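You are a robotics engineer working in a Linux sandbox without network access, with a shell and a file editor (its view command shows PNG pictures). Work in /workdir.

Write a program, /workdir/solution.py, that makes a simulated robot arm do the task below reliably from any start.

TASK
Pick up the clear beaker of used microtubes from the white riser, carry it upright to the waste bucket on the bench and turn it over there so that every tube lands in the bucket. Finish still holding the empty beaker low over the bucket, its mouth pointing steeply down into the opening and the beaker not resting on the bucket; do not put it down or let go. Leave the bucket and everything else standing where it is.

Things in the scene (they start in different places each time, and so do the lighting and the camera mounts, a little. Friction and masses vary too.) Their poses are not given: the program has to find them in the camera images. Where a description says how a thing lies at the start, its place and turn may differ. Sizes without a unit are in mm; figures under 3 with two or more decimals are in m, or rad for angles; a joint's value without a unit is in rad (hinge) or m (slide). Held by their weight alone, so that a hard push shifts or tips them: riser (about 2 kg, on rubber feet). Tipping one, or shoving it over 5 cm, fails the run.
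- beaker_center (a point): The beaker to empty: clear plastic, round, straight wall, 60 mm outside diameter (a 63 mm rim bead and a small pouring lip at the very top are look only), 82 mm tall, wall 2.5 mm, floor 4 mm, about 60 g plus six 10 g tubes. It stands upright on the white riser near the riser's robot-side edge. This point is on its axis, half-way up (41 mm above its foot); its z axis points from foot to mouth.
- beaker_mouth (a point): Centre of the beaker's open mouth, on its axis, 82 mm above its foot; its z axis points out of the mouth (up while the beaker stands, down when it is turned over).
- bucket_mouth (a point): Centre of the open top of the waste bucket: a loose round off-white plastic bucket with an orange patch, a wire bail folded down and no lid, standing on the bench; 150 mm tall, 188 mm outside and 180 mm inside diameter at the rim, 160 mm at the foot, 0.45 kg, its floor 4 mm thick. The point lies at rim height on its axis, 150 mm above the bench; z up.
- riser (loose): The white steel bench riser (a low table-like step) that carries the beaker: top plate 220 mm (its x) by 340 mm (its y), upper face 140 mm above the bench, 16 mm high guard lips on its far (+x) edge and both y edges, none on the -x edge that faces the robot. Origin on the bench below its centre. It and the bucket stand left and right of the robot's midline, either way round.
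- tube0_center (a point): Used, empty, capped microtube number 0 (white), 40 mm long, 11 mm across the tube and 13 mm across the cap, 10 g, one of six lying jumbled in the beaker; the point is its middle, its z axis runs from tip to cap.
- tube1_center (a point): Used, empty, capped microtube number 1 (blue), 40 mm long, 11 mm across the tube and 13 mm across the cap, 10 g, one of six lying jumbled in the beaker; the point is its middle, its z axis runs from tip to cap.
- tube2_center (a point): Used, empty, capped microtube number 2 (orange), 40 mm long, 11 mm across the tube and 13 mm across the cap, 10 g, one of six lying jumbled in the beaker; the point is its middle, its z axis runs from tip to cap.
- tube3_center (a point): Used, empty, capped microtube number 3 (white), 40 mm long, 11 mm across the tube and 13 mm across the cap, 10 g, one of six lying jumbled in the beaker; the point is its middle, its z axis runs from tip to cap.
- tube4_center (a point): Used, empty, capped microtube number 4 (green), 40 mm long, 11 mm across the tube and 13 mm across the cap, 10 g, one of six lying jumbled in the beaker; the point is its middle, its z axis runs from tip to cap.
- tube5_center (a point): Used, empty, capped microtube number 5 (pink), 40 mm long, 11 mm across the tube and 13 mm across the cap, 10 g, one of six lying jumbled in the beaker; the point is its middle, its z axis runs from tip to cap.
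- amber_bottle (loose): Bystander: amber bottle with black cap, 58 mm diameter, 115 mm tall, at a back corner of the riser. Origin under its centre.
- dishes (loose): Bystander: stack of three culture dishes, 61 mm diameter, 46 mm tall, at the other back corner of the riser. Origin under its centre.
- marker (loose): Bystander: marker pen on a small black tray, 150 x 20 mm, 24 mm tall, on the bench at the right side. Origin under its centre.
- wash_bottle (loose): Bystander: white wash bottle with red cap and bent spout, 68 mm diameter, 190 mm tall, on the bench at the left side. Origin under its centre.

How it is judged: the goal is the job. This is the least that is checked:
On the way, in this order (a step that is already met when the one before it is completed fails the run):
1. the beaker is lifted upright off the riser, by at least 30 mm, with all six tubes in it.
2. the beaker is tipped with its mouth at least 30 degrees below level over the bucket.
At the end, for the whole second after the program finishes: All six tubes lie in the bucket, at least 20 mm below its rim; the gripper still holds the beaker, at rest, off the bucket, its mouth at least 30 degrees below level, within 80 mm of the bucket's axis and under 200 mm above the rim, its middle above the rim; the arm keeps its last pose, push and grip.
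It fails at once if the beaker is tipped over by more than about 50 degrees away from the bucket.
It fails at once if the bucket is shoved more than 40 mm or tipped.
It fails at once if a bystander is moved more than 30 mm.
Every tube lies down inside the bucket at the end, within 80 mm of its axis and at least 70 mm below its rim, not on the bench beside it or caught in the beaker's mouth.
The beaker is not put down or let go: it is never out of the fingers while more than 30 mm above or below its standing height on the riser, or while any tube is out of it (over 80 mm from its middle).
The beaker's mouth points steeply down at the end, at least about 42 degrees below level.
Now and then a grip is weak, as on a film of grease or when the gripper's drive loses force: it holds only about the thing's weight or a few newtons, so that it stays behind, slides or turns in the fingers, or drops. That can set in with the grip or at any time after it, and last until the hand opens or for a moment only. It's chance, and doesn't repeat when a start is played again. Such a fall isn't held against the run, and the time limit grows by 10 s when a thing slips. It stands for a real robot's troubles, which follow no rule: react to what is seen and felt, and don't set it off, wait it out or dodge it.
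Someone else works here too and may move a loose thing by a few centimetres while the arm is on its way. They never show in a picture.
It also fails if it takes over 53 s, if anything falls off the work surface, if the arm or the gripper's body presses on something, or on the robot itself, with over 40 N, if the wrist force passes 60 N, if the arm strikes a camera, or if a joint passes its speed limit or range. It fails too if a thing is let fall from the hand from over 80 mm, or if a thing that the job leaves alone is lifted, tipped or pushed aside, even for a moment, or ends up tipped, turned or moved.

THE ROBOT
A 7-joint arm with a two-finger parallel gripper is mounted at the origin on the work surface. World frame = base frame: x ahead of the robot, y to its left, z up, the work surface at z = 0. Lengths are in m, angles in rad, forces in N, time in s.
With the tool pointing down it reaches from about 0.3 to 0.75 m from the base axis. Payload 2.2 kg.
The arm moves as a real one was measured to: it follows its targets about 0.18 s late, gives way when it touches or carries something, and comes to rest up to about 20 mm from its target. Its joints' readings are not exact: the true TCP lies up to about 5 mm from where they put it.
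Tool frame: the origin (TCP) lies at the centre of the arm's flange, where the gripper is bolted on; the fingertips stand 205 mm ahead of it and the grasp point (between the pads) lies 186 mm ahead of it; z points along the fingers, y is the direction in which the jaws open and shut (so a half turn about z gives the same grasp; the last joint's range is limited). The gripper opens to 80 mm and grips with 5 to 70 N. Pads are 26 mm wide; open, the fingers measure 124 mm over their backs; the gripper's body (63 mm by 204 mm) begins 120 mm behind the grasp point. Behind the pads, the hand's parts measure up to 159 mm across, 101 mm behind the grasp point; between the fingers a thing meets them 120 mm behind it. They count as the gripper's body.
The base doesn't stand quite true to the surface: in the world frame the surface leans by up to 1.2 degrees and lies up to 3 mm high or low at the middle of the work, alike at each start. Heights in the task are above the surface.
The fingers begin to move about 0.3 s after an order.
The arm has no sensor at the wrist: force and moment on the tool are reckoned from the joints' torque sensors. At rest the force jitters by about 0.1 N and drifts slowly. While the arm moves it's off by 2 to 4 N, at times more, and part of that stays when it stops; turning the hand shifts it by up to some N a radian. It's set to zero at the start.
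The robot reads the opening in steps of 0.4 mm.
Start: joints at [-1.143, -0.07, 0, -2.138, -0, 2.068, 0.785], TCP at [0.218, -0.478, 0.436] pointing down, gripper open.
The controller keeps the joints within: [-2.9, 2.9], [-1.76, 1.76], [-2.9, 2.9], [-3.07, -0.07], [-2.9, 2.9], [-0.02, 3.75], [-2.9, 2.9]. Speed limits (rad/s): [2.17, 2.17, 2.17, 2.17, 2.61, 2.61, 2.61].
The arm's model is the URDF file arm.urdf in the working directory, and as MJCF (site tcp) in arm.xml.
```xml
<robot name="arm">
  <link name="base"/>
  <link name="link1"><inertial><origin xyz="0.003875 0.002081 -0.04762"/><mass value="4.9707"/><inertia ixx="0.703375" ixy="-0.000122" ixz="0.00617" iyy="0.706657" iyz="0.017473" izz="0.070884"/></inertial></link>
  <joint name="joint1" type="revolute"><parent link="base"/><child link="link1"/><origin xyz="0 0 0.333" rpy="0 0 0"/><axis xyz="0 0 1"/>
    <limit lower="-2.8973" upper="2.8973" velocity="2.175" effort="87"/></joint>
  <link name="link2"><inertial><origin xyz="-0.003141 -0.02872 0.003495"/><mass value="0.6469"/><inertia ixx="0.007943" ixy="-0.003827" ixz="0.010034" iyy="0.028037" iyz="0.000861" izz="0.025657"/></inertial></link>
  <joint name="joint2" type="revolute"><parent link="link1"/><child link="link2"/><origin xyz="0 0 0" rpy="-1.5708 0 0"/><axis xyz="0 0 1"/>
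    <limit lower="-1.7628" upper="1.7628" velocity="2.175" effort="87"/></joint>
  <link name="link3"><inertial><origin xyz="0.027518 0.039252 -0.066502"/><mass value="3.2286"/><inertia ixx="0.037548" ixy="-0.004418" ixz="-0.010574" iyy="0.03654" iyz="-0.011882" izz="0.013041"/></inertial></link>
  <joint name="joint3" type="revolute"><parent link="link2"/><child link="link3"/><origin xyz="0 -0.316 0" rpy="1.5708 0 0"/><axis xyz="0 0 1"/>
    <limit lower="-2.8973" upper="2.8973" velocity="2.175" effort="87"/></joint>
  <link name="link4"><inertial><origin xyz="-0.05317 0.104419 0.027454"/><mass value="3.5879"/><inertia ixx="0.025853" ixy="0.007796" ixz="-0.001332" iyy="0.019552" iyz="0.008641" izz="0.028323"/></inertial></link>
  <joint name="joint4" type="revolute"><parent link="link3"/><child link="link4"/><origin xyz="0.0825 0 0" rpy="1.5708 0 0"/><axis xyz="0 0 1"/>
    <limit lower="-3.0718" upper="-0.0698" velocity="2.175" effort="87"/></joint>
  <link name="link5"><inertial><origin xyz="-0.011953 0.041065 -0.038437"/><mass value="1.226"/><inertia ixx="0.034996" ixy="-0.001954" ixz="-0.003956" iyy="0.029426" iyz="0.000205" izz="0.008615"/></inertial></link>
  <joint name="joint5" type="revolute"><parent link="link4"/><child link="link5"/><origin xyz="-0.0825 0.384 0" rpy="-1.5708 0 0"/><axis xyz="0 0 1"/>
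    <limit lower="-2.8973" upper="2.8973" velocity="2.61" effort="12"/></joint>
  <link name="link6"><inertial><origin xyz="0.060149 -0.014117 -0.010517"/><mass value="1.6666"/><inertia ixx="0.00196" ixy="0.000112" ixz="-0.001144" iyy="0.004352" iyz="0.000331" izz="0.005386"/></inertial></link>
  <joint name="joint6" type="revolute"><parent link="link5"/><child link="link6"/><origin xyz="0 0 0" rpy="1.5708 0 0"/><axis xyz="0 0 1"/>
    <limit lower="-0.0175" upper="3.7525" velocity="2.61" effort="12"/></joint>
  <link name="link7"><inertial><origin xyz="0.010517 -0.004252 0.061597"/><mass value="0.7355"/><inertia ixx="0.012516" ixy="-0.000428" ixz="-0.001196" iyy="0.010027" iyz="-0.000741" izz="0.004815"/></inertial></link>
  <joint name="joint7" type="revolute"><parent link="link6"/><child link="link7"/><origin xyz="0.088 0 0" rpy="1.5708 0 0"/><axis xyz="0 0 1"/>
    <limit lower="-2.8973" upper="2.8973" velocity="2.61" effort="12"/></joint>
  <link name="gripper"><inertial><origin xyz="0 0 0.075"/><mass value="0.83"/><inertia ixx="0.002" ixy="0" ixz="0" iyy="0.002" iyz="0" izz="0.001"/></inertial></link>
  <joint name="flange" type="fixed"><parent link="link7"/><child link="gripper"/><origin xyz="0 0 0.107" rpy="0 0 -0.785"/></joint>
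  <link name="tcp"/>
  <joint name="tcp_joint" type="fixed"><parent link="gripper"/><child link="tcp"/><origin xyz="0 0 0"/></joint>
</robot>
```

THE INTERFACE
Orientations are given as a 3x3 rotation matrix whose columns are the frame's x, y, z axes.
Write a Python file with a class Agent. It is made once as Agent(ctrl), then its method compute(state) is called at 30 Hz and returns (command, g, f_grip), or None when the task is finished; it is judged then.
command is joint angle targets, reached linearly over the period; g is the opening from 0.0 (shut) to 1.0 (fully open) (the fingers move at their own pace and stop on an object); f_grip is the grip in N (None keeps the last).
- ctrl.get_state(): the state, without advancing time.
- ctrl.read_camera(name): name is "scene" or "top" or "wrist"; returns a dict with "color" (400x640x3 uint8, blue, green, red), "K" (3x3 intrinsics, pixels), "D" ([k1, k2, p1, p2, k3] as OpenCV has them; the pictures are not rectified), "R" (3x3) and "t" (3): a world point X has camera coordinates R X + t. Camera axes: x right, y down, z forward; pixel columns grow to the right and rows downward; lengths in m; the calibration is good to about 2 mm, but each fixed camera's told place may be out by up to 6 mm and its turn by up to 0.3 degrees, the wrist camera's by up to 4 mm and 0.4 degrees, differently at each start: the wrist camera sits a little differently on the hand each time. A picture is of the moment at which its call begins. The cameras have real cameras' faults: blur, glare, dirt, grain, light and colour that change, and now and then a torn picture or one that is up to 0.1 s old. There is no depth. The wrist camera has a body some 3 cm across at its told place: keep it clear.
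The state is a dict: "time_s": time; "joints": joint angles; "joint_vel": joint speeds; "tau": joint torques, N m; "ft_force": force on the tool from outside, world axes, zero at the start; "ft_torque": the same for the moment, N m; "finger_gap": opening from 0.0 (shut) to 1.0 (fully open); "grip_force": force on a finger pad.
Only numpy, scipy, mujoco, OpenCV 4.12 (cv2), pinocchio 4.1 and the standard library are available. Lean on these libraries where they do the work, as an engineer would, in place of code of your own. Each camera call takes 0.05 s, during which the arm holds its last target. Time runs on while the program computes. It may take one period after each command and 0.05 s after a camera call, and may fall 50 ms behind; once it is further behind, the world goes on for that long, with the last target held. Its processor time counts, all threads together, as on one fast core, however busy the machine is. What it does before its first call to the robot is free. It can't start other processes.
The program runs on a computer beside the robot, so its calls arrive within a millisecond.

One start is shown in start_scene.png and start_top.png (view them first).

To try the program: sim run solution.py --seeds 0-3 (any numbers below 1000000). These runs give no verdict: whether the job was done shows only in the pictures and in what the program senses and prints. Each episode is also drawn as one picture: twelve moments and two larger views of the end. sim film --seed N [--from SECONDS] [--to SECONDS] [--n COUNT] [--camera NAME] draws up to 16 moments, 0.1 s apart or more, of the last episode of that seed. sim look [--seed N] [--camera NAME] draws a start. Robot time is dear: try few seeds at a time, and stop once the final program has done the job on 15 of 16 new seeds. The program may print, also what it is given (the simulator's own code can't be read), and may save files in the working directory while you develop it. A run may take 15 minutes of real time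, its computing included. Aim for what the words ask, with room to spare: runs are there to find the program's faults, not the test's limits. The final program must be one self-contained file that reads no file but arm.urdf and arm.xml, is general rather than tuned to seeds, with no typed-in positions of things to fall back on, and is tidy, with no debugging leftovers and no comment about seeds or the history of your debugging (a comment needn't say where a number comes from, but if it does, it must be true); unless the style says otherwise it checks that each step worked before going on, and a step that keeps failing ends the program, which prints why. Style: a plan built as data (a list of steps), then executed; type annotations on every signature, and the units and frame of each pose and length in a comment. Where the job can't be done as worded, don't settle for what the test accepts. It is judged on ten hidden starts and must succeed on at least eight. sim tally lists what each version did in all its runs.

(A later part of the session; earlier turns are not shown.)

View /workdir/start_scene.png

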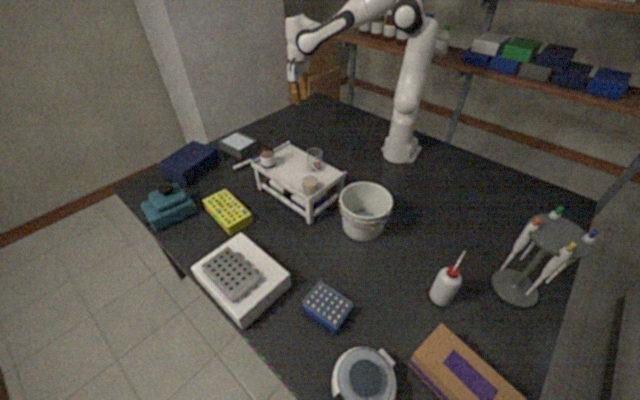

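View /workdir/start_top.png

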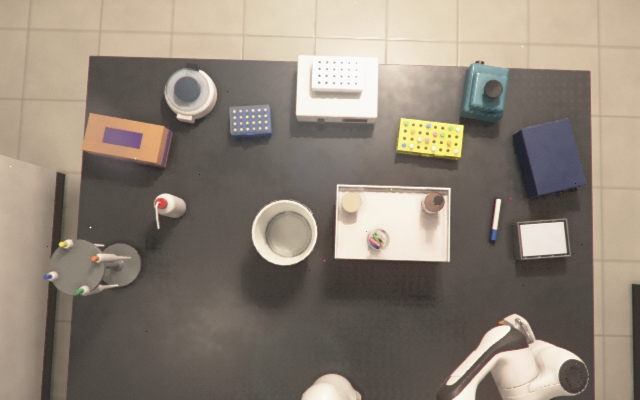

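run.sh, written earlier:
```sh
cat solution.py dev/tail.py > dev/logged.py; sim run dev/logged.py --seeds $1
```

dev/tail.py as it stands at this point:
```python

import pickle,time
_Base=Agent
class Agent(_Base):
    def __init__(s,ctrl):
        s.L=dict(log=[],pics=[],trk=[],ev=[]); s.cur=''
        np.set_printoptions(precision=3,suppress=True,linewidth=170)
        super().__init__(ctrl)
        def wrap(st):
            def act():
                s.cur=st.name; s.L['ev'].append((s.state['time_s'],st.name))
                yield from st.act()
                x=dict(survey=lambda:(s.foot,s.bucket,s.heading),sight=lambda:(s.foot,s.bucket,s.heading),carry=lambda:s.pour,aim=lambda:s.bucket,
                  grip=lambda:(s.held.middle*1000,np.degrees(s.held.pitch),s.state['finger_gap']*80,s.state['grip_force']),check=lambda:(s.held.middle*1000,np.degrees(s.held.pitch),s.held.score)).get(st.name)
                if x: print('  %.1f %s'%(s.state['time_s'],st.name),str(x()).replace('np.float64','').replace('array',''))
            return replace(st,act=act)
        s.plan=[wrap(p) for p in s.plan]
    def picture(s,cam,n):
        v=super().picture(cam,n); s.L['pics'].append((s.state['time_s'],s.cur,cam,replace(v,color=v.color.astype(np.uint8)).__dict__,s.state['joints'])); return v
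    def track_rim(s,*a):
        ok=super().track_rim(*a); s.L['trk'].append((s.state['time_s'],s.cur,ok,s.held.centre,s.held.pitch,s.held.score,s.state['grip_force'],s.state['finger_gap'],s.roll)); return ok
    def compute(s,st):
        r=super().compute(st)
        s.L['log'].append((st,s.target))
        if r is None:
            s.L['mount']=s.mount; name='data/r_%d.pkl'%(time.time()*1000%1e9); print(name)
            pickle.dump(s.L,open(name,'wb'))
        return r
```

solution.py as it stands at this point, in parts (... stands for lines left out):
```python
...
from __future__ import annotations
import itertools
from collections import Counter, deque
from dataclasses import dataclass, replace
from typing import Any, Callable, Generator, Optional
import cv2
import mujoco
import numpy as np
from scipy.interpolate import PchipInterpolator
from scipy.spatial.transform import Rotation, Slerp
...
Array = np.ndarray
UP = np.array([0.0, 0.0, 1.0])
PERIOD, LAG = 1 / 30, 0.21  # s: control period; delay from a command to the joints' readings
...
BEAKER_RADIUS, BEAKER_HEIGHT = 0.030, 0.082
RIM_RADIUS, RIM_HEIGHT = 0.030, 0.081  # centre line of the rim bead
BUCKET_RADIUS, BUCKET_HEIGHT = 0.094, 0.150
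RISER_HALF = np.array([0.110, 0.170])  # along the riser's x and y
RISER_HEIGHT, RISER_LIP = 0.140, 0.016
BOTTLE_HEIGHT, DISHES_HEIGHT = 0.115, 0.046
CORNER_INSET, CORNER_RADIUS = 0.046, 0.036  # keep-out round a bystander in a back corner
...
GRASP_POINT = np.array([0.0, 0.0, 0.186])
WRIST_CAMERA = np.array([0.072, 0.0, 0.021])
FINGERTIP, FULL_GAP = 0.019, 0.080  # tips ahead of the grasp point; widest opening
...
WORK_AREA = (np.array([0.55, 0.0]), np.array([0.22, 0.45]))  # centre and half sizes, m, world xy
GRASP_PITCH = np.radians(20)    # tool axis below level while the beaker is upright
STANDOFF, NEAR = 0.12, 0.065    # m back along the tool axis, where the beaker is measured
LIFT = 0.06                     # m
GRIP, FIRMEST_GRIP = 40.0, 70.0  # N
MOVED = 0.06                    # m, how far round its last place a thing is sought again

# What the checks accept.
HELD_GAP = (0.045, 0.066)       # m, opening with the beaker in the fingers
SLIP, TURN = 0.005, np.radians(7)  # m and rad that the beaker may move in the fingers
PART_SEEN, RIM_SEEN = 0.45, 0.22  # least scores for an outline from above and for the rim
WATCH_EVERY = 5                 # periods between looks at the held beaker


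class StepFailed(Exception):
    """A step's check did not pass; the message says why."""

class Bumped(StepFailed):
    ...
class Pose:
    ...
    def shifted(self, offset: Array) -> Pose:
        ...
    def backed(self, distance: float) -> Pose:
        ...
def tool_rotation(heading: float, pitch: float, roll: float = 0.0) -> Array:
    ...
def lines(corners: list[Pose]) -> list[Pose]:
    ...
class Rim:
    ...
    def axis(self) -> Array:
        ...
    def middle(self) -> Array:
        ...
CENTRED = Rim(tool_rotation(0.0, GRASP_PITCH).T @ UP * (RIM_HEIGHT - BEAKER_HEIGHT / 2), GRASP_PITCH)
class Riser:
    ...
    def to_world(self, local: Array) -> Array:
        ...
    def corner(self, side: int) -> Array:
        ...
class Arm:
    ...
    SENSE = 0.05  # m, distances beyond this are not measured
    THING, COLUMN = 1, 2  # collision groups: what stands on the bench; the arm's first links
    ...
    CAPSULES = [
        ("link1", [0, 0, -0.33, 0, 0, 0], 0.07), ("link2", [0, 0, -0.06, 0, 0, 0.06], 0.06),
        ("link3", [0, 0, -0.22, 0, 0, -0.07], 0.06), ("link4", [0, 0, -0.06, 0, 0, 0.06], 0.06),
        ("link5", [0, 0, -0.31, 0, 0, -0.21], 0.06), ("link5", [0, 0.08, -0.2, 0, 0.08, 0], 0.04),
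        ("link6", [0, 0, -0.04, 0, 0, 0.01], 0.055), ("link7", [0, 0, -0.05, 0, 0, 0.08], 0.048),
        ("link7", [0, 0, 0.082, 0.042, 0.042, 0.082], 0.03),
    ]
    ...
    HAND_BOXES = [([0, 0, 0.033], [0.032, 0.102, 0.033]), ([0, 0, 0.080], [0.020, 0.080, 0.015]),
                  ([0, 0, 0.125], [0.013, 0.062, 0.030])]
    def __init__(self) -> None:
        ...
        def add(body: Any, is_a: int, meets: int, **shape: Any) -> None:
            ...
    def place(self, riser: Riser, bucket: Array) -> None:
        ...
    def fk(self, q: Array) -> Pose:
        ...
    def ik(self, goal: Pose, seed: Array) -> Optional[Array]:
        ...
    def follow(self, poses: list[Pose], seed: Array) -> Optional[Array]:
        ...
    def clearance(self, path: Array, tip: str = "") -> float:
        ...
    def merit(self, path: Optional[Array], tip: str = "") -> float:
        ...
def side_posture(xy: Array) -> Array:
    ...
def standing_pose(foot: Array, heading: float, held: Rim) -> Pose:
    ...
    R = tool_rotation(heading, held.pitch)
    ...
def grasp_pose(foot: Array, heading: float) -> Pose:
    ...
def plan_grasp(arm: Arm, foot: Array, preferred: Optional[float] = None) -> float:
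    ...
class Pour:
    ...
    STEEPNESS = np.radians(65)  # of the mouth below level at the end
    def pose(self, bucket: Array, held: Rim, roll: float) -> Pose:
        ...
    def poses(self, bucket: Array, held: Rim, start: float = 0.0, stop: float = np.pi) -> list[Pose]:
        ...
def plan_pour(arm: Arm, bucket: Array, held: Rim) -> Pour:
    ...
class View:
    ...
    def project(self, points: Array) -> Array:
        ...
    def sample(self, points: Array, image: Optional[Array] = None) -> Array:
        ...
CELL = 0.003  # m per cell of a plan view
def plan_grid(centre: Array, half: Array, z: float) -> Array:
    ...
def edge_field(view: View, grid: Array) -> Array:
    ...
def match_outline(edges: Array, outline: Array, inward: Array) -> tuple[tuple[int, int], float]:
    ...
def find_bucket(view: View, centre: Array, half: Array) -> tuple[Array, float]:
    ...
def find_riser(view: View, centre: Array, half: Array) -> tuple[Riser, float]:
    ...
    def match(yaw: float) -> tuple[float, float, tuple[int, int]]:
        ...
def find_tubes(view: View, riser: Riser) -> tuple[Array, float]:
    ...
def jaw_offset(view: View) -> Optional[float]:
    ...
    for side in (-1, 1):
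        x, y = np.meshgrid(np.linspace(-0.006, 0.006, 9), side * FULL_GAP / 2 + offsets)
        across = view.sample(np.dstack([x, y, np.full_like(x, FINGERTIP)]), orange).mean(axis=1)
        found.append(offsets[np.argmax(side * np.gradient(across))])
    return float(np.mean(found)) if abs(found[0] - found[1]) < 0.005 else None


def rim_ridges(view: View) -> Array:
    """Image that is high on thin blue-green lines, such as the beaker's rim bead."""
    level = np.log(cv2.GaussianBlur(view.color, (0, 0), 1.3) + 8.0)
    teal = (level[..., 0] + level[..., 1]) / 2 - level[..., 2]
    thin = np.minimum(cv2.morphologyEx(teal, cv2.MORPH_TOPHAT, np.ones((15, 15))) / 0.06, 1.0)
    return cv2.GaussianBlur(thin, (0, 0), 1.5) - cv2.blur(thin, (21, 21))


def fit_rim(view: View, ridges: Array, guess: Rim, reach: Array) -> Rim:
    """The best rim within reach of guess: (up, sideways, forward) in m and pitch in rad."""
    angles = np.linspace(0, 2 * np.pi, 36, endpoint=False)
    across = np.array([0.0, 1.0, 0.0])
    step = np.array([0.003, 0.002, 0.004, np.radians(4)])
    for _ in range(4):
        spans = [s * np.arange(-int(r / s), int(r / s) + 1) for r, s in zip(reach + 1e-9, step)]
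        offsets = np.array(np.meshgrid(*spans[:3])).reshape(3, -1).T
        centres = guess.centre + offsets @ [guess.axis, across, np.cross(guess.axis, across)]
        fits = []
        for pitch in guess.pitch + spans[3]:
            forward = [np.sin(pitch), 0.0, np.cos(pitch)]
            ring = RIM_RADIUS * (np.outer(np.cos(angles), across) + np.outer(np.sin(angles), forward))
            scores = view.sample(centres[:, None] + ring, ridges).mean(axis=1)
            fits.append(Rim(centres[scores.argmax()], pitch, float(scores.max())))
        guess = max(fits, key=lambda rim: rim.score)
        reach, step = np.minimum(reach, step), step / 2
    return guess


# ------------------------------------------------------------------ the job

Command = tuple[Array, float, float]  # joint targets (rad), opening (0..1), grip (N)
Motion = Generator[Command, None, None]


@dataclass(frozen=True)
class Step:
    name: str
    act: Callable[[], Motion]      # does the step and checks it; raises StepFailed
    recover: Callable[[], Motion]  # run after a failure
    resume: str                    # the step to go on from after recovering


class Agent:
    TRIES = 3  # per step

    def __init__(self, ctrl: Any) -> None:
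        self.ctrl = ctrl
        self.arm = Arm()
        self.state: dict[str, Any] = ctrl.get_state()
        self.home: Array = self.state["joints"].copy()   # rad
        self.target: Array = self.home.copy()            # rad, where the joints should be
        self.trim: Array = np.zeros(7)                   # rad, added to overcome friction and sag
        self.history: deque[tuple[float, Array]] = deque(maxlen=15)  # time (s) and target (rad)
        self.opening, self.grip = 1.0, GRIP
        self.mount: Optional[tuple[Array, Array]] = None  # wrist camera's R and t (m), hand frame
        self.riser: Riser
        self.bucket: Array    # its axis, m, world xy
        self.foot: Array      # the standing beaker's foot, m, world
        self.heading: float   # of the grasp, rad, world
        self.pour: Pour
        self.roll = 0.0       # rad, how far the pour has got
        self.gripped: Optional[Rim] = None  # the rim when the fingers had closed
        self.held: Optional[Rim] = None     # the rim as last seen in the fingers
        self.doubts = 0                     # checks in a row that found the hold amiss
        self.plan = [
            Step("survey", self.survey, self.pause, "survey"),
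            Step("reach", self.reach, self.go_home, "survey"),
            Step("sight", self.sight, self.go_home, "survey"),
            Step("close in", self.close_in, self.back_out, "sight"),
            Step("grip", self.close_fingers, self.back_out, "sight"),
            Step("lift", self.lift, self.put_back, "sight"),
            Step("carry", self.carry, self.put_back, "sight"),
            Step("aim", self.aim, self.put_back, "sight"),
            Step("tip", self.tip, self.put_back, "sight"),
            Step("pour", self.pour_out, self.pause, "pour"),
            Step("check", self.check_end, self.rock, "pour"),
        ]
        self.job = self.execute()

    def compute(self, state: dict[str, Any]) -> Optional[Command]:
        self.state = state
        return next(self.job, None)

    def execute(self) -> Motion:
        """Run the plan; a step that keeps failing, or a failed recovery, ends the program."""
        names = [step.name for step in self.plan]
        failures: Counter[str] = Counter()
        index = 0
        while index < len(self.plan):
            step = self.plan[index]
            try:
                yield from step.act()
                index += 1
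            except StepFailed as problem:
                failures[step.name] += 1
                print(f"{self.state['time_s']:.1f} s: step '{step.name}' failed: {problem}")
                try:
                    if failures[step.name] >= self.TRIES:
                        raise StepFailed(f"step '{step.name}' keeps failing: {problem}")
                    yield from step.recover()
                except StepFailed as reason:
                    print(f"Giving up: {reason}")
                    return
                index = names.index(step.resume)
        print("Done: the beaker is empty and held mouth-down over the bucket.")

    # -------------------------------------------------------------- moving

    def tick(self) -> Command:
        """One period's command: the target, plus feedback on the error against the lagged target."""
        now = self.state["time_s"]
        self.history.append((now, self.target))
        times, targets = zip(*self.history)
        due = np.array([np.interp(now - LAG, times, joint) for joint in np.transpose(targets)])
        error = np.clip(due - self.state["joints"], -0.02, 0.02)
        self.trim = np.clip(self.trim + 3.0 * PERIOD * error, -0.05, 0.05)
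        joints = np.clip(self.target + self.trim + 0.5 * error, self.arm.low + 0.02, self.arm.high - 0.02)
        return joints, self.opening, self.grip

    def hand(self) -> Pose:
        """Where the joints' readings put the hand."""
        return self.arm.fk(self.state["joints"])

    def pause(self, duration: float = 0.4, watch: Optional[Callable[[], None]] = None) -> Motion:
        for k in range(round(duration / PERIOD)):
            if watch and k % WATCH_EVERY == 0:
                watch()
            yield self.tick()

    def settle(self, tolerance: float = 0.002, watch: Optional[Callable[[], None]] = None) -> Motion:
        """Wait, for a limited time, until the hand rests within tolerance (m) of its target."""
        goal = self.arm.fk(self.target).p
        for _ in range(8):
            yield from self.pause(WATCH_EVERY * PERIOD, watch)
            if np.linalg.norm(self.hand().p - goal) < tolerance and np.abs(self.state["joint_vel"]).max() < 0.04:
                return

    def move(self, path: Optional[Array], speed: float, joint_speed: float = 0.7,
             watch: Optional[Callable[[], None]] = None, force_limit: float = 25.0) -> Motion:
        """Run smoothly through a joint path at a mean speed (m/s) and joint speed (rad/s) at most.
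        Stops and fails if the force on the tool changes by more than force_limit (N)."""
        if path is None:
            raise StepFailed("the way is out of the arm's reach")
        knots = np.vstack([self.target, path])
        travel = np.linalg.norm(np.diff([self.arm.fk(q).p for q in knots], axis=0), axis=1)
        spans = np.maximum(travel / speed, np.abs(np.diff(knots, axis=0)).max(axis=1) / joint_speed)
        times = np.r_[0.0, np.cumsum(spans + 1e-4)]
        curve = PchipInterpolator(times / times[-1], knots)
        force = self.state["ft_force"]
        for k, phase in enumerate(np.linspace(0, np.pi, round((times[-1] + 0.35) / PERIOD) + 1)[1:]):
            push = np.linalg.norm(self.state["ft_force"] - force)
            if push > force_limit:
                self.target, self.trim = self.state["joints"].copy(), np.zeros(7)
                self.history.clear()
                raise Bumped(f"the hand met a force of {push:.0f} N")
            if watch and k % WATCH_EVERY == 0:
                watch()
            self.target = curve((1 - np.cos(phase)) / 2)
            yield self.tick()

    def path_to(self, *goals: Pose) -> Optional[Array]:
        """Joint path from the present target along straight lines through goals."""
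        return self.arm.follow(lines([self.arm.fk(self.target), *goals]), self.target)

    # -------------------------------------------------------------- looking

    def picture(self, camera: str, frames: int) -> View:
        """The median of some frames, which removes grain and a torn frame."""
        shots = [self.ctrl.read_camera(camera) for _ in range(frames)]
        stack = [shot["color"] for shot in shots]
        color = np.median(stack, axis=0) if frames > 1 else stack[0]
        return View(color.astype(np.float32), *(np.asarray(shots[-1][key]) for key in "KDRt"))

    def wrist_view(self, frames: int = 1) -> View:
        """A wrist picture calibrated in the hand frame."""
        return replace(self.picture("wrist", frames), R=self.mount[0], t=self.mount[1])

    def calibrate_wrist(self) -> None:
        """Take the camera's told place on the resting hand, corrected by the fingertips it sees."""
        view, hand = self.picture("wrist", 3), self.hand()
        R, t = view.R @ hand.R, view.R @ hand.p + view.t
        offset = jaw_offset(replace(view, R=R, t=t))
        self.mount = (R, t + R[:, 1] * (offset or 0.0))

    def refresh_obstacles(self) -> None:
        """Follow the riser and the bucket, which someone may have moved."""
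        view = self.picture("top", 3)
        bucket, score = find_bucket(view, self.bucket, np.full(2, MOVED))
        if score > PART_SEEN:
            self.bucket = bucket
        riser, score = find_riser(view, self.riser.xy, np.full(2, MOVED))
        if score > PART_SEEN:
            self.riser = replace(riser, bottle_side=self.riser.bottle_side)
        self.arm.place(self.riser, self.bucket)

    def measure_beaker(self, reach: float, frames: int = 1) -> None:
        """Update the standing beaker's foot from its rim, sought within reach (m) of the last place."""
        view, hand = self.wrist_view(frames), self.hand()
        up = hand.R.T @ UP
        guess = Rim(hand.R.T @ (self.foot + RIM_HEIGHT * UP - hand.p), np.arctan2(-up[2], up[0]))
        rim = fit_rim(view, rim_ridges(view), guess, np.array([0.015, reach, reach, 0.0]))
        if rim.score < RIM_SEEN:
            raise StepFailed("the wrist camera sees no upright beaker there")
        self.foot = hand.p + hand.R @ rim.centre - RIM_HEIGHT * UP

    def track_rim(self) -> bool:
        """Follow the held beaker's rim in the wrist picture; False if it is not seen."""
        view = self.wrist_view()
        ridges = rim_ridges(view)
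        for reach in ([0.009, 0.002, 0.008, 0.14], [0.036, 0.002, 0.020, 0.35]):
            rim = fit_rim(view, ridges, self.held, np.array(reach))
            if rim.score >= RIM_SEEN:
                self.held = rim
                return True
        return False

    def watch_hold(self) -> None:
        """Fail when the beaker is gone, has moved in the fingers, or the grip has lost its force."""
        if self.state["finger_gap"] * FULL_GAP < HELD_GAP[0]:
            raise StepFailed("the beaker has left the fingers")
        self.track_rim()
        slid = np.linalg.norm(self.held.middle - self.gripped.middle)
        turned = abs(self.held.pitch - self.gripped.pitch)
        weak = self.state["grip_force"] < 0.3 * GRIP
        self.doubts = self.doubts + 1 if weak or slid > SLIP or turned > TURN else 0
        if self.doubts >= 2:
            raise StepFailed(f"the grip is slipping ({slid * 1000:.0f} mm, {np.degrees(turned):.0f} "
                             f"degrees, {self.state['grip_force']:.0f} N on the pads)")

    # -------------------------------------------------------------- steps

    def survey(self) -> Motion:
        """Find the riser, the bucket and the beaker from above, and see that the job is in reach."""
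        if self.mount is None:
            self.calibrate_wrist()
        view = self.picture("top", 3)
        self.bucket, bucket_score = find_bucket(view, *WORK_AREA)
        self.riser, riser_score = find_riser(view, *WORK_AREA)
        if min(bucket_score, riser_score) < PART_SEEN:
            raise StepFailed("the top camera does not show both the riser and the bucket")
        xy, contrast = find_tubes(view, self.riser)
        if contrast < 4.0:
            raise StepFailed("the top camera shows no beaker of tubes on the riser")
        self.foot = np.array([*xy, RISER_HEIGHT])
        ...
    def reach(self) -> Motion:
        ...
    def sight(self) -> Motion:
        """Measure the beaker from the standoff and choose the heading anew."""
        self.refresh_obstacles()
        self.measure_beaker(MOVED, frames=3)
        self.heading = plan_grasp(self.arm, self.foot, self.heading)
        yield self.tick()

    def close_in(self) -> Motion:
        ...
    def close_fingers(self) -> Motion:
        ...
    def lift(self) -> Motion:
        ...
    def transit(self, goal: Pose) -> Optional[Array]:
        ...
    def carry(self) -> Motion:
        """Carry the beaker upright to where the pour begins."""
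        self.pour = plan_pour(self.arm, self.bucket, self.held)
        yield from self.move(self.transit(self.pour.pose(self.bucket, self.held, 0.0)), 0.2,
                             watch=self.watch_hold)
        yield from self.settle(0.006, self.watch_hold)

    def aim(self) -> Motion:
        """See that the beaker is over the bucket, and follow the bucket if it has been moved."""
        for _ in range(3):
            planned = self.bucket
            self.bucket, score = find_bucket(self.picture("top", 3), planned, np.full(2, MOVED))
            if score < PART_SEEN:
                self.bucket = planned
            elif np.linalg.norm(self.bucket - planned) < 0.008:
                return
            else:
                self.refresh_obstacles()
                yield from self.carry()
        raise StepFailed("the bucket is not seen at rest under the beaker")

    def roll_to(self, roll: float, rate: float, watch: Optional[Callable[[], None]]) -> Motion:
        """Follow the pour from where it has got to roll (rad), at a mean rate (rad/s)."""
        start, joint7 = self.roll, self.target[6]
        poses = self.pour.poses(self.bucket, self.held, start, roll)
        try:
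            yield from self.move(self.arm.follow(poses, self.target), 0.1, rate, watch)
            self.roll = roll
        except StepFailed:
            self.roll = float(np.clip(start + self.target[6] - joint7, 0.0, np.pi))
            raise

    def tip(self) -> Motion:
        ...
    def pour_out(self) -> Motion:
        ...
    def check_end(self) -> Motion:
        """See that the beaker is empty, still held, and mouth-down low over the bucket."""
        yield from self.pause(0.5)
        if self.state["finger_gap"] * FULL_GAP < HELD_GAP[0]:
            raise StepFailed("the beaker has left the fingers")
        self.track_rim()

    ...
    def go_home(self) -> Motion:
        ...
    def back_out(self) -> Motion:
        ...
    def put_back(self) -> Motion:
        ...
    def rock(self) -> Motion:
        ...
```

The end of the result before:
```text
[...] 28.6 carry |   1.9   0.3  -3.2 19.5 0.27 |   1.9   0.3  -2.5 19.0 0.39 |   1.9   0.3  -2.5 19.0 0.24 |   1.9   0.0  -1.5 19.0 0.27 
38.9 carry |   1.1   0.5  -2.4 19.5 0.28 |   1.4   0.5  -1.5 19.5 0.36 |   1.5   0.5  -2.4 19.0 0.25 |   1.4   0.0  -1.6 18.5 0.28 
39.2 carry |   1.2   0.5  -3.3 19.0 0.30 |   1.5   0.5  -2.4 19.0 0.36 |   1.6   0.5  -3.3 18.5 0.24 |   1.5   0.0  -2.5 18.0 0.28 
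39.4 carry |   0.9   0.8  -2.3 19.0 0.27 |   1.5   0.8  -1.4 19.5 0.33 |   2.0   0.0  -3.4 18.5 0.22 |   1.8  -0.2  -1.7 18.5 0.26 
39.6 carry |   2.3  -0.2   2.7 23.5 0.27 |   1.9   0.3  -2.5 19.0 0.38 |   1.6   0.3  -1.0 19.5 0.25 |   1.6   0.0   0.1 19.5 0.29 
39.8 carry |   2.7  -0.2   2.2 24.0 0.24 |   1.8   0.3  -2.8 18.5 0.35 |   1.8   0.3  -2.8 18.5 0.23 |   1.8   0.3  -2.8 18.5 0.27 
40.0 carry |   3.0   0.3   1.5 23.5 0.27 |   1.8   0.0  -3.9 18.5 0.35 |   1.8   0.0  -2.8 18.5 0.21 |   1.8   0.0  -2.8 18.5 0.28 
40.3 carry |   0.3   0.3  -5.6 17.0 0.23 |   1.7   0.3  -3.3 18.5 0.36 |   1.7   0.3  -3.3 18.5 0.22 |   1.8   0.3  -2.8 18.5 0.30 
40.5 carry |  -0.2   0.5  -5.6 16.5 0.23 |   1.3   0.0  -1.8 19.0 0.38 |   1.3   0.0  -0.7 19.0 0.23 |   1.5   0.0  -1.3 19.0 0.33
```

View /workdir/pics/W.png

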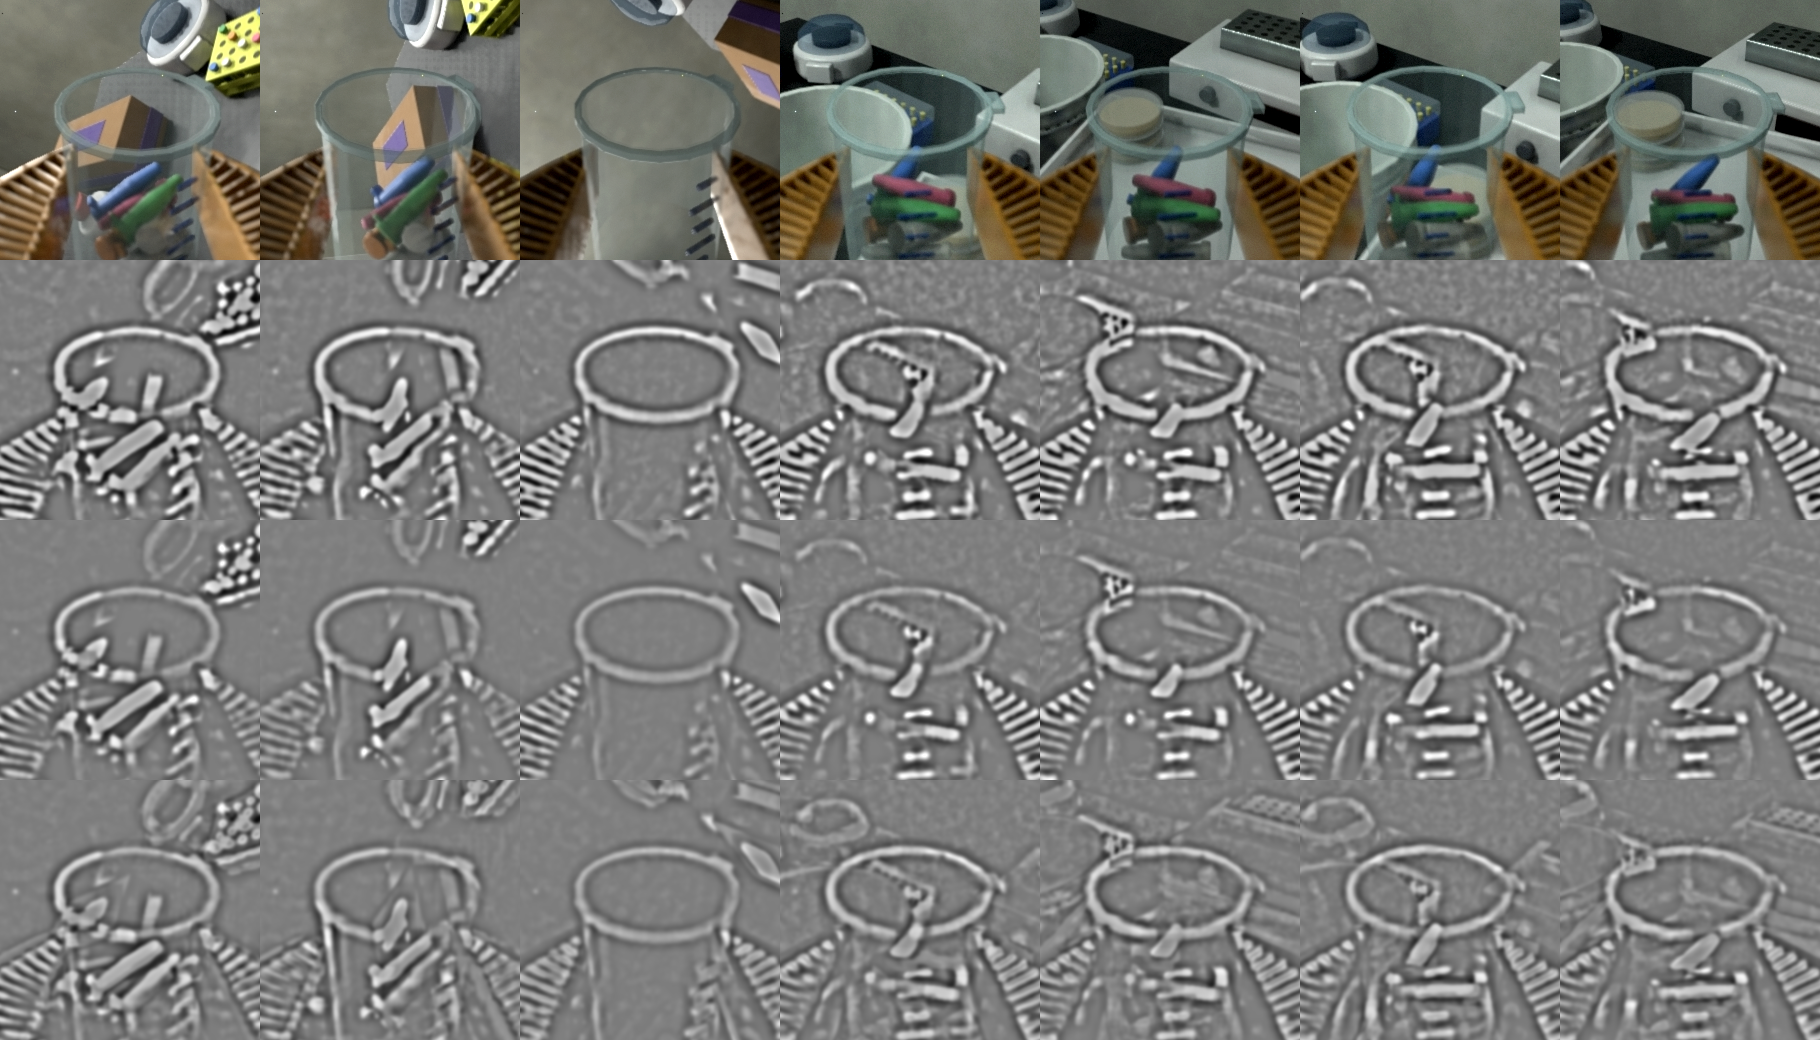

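```bash
cd /workdir; python - <<'E'
s=open('solution.py').read()
def rep(a,b,n=1):
    global s
    assert s.count(a)>=1,a
    s=s.replace(a,b)
def between(a,b,new):
    global s
    i=s.index(a); j=s.index(b,i); s=s[:i]+new+s[j:]
between("def rim_ridges","def fit_rim",'''def balanced(view: View) -> Array:
    """The picture smoothed and scaled so that its brighter parts are neutral and about 1."""
    color = cv2.GaussianBlur(view.color, (0, 0), 1.3)
    few = color[::8, ::8].reshape(-1, 3)
    bright = few[few.min(axis=1) >= np.percentile(few.min(axis=1), 60)]
    return color / (np.median(bright, axis=0) + 1.0)


def rim_ridges(view: View) -> Array:
    """Image that is high on thin blue-green lines, such as the beaker's rim bead."""
    level = balanced(view)
    teal = (level[..., 0] + level[..., 1]) / 2 - level[..., 2]
    thin = np.minimum(cv2.morphologyEx(teal, cv2.MORPH_TOPHAT, np.ones((15, 15))) / 0.07, 1.0)
    return cv2.GaussianBlur(thin, (0, 0), 1.5) - cv2.blur(thin, (21, 21))


''')
rep("    for _ in range(4):\n        spans","    for _ in range(4 if reach.any() else 1):\n        spans")
rep("reach, step = np.minimum(reach, step), step / 2","reach, step = np.minimum(reach, 1.5 * step), step / 2")
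between("    def track_rim","    # -------------------------------------------------------------- steps",'''    def track_rim(self) -> bool:
        """Follow the held beaker's rim in the wrist picture; False if it is not seen."""
        view = self.wrist_view()
        ridges = rim_ridges(view)
        rim = fit_rim(view, ridges, self.held, np.zeros(4))
        for reach, gain in (([0.009, 0.002, 0.004, 0.07], 0.04), ([0.033, 0.002, 0.016, 0.28], 0.08)):
            moved = fit_rim(view, ridges, self.held, np.array(reach))
            if moved.score > rim.score + gain:
                rim = moved
            if rim.score >= RIM_SEEN:
                self.held = rim
                return True
        return False

    def check_gap(self) -> None:
        if self.state["finger_gap"] * FULL_GAP < HELD_GAP[0]:
            raise StepFailed("the beaker has left the fingers")

    def watch_hold(self) -> None:
        """Fail when the beaker is gone, has moved in the fingers, or the grip has lost its force.
        With no time left for a new grip, only squeeze harder."""
        self.check_gap()
        self.track_rim()
        slid = abs(self.held.middle[0] - self.gripped.middle[0])
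        turned = abs(self.held.pitch - self.gripped.pitch)
        amiss = slid > SLIP or turned > TURN or self.state["grip_force"] < 0.3 * GRIP
        self.doubts = self.doubts + 1 if amiss else 0
        if amiss:
            self.grip = FIRMEST_GRIP
        if self.doubts >= 2 and self.state["time_s"] < LAST_REGRIP:
            raise StepFailed(f"the grip is slipping ({slid * 1000:.0f} mm, {np.degrees(turned):.0f} "
                             f"degrees, {self.state['grip_force']:.0f} N on the pads)")

''')
rep("RIM_SEEN = 0.45, 0.22","RIM_SEEN = 0.45, 0.20")
rep("\n# What the checks accept.","LAST_REGRIP = 36.0              # s, after which there is no time to grip the beaker afresh\n\n# What the checks accept.")
rep('''            self.riser = replace(riser, bottle_side''','''            if np.linalg.norm(riser.xy - self.riser.xy) > 0.008:
                self.foot = self.foot + np.r_[riser.xy - self.riser.xy, 0.0]
            self.riser = replace(riser, bottle_side''')
rep('''        self.pour = plan_pour(self.arm, self.bucket, self.held)
        yield from self.move(self.transit''','''        self.refresh_obstacles()
        self.pour = plan_pour(self.arm, self.bucket, self.held)
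        yield from self.move(self.transit''')
between("    def aim(","    def roll_to",'''    def aim(self) -> Motion:
        """See that the beaker is over the bucket, and follow the bucket if it has been moved."""
        for _ in range(3):
            seen, score = find_bucket(self.picture("top", 3), self.bucket, np.full(2, MOVED))
            if score < PART_SEEN:
                yield from self.pause(0.2)
            elif np.linalg.norm(seen - self.bucket) < 0.008:
                return
            else:
                self.bucket = seen
                self.arm.place(self.riser, seen)
                self.pour = plan_pour(self.arm, seen, self.held)
                yield from self.move(self.path_to(self.pour.pose(seen, self.held, self.roll)), 0.1)
                yield from self.settle(0.005)
        raise StepFailed("the bucket is not seen at rest under the beaker")

''')
rep('''            Step("pour", self''','''            Step("aim again", self.aim, self.pause, "aim again"),
            Step("pour", self''')
rep('''self.aim, self.put_back, "sight")''','''self.aim, self.pause, "aim")''')
rep('''        if self.state["finger_gap"] * FULL_GAP < HELD_GAP[0]:
            raise StepFailed("the beaker has left the fingers")
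        self.track_rim()

    # ---''','''        self.check_gap()
        self.track_rim()

    # ---''')
open('solution.py','w').write(s)
s=open('dev/tail.py').read()
rep("        if r is None:\n","        if r is None or (st['time_s']>52 and not s.L.get('saved')):\n            s.L['saved']=1\n")
rep("            pickle.dump(s.L,open(name,'wb'))","""            P=s.L['pics']
            for k in range(0,len(P),70): pickle.dump(P[k:k+70],open(name+'.p%02d'%(k//70),'wb'))
            pickle.dump({**s.L,'pics':None},open(name,'wb'))""")
open('dev/tail.py','w').write(s)
E
cat > dev/load.py <<'E'
import sys; sys.path.insert(0,'.')
from solution import *
import pickle,glob,time
np.set_printoptions(precision=1,suppress=True,linewidth=200)
def load(n):
    f=glob.glob(f'data/r_*{n}.pkl')[0]; L=pickle.load(open(f,'rb')); L['pics']=[]
    for g in sorted(glob.glob(f+'.p*')):
        for t,st,cam,v,q in pickle.load(open(g,'rb')):
            v=View(**v); v.color=v.color.astype(np.float32)
            if cam=='wrist': v.R,v.t=L['mount']
            L['pics'].append((t,st,cam,v,q))
    return L
E
df -h . | tail -1; sh dev/run.sh 0,4,5,6
```

```text
/dev/vda        252G  2.2G   80G   3% /
seed 0: ran (37.53 s, 1.01 s of it while the program computed)
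  peaks (forces smoothed over 0.04 s; joint_speed as a share of its limit): {'wrist_N': 2.02, 'joint_speed': 0.49}
  printed:
      0.7 survey (([0.612, 0.357, 0.14 ]), ([ 0.607, -0.105]), (0.7894777463845557))
      5.1 sight (([0.614, 0.35 , 0.13 ]), ([ 0.61 , -0.105]), (0.7894777463845557))
    9.0 s: step 'grip' failed: the fingers hold 59 mm with 3 N
      11.8 sight (([0.617, 0.351, 0.131]), ([ 0.61 , -0.105]), (0.7894777463845557))
    15.8 s: step 'grip' failed: the fingers hold 59 mm with 3 N
      18.6 sight (([0.617, 0.35 , 0.132]), ([ 0.61 , -0.105]), (0.7894777463845557))
      22.6 grip (([ 0.226,  0.75 , -5.972]), (18.5), 55.82409937888198, 39.9996816040948)
      29.5 carry Pour(heading=(0.6149374509545245), height=0.085, rise=0.0, shift=0.0)
      29.5 aim [ 0.61  -0.105]
      36.2 check (([-2.502,  0.5  , -1.929]), (21.0), 0.3519804775714874)
    Done: the beaker is empty and held mouth-down over the bucket.
    data/r_222052508.pkl
seed 4: ran (30.56 s, 0.76 s of it while the program computed)
  peaks (forces smoothed over 0.04 s; joint_speed as a share of its limit): {'wrist_N': 1.93, 'joint_speed': 0.48}
  printed:
      0.6 survey (([0.596, 0.172, 0.14 ]), ([ 0.625, -0.258]), (0.8926794228474915))
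      4.8 sight (([0.597, 0.175, 0.137]), ([ 0.625, -0.258]), (0.8926794228474915))
    8.6 s: step 'grip' failed: the fingers hold 57 mm with 17 N
      11.2 sight (([0.598, 0.175, 0.134]), ([ 0.625, -0.258]), (0.8926794228474915))
      15.1 grip (([ 1.323,  0.   , -4.045]), (19.5), 55.44944099378882, 39.98665838646201)
      22.4 carry Pour(heading=(0.3922063112398694), height=0.085, rise=0.0, shift=0.0)
      22.4 aim [ 0.622 -0.258]
      29.2 check (([ 1.323,  0.   , -4.045]), (19.5), 0.40591394901275635)
    Done: the beaker is empty and held mouth-down over the bucket.
    data/r_222047467.pkl
seed 5: ran (22.87 s, 0.65 s of it while the program computed)
  peaks (forces smoothed over 0.04 s; joint_speed as a share of its limit): {'wrist_N': 1.81, 'joint_speed': 0.48}
  printed:
      0.6 survey (([ 0.637, -0.147,  0.14 ]), ([0.535, 0.3  ]), (0.5584933257639753))
      4.7 sight (([ 0.636, -0.148,  0.139]), ([0.535, 0.3  ]), (0.5584933257639753))
      8.5 grip (([ 1.197,  0.5  , -3.307]), (18.999999999999996), 56.57341614906832, 39.994081878103316)
      14.7 carry Pour(heading=(1.2964554752954949), height=0.085, rise=0.0, shift=0.0)
      14.7 aim [0.535 0.3  ]
      21.5 check (([ 1.109,  0.75 , -3.28 ]), (20.499999999999996), 0.366516649723053)
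    Done: the beaker is empty and held mouth-down over the bucket.
    data/r_222029888.pkl
seed 6: ran (28.49 s, 0.78 s of it while the program computed)
  peaks (forces smoothed over 0.04 s; joint_speed as a share of its limit): {'wrist_N': 1.9, 'joint_speed': 0.48}
  printed:
      0.6 survey (([0.549, 0.086, 0.14 ]), ([ 0.523, -0.15 ]), (0.9404174727909066))
      4.8 sight (([0.553, 0.089, 0.14 ]), ([ 0.523, -0.15 ]), (0.9404174727909066))
    8.7 s: step 'grip' failed: the fingers hold 57 mm with 12 N
      11.3 sight (([0.555, 0.089, 0.138]), ([ 0.526, -0.15 ]), (0.9404174727909066))
      15.3 grip (([1.263, 0.   , 0.226]), (19.5), 55.44944099378882, 39.99479613499716)
      20.5 carry Pour(heading=(0.5076007645208711), height=0.085, rise=0.0, shift=0.0)
      20.5 aim [ 0.526 -0.15 ]
      27.1 check (([ 1.408,  0.25 , -0.594]), (19.5), 0.20272547006607056)
    Done: the beaker is empty and held mouth-down over the bucket.
    data/r_222038319.pkl
seed 0 drawn, picture: /workdir/pics/film_20_0.png
seed 4 drawn, picture: /workdir/pics/film_20_4.png
seed 5 drawn, picture: /workdir/pics/film_20_5.png
seed 6 drawn, picture: /workdir/pics/film_20_6.png
4 run
```

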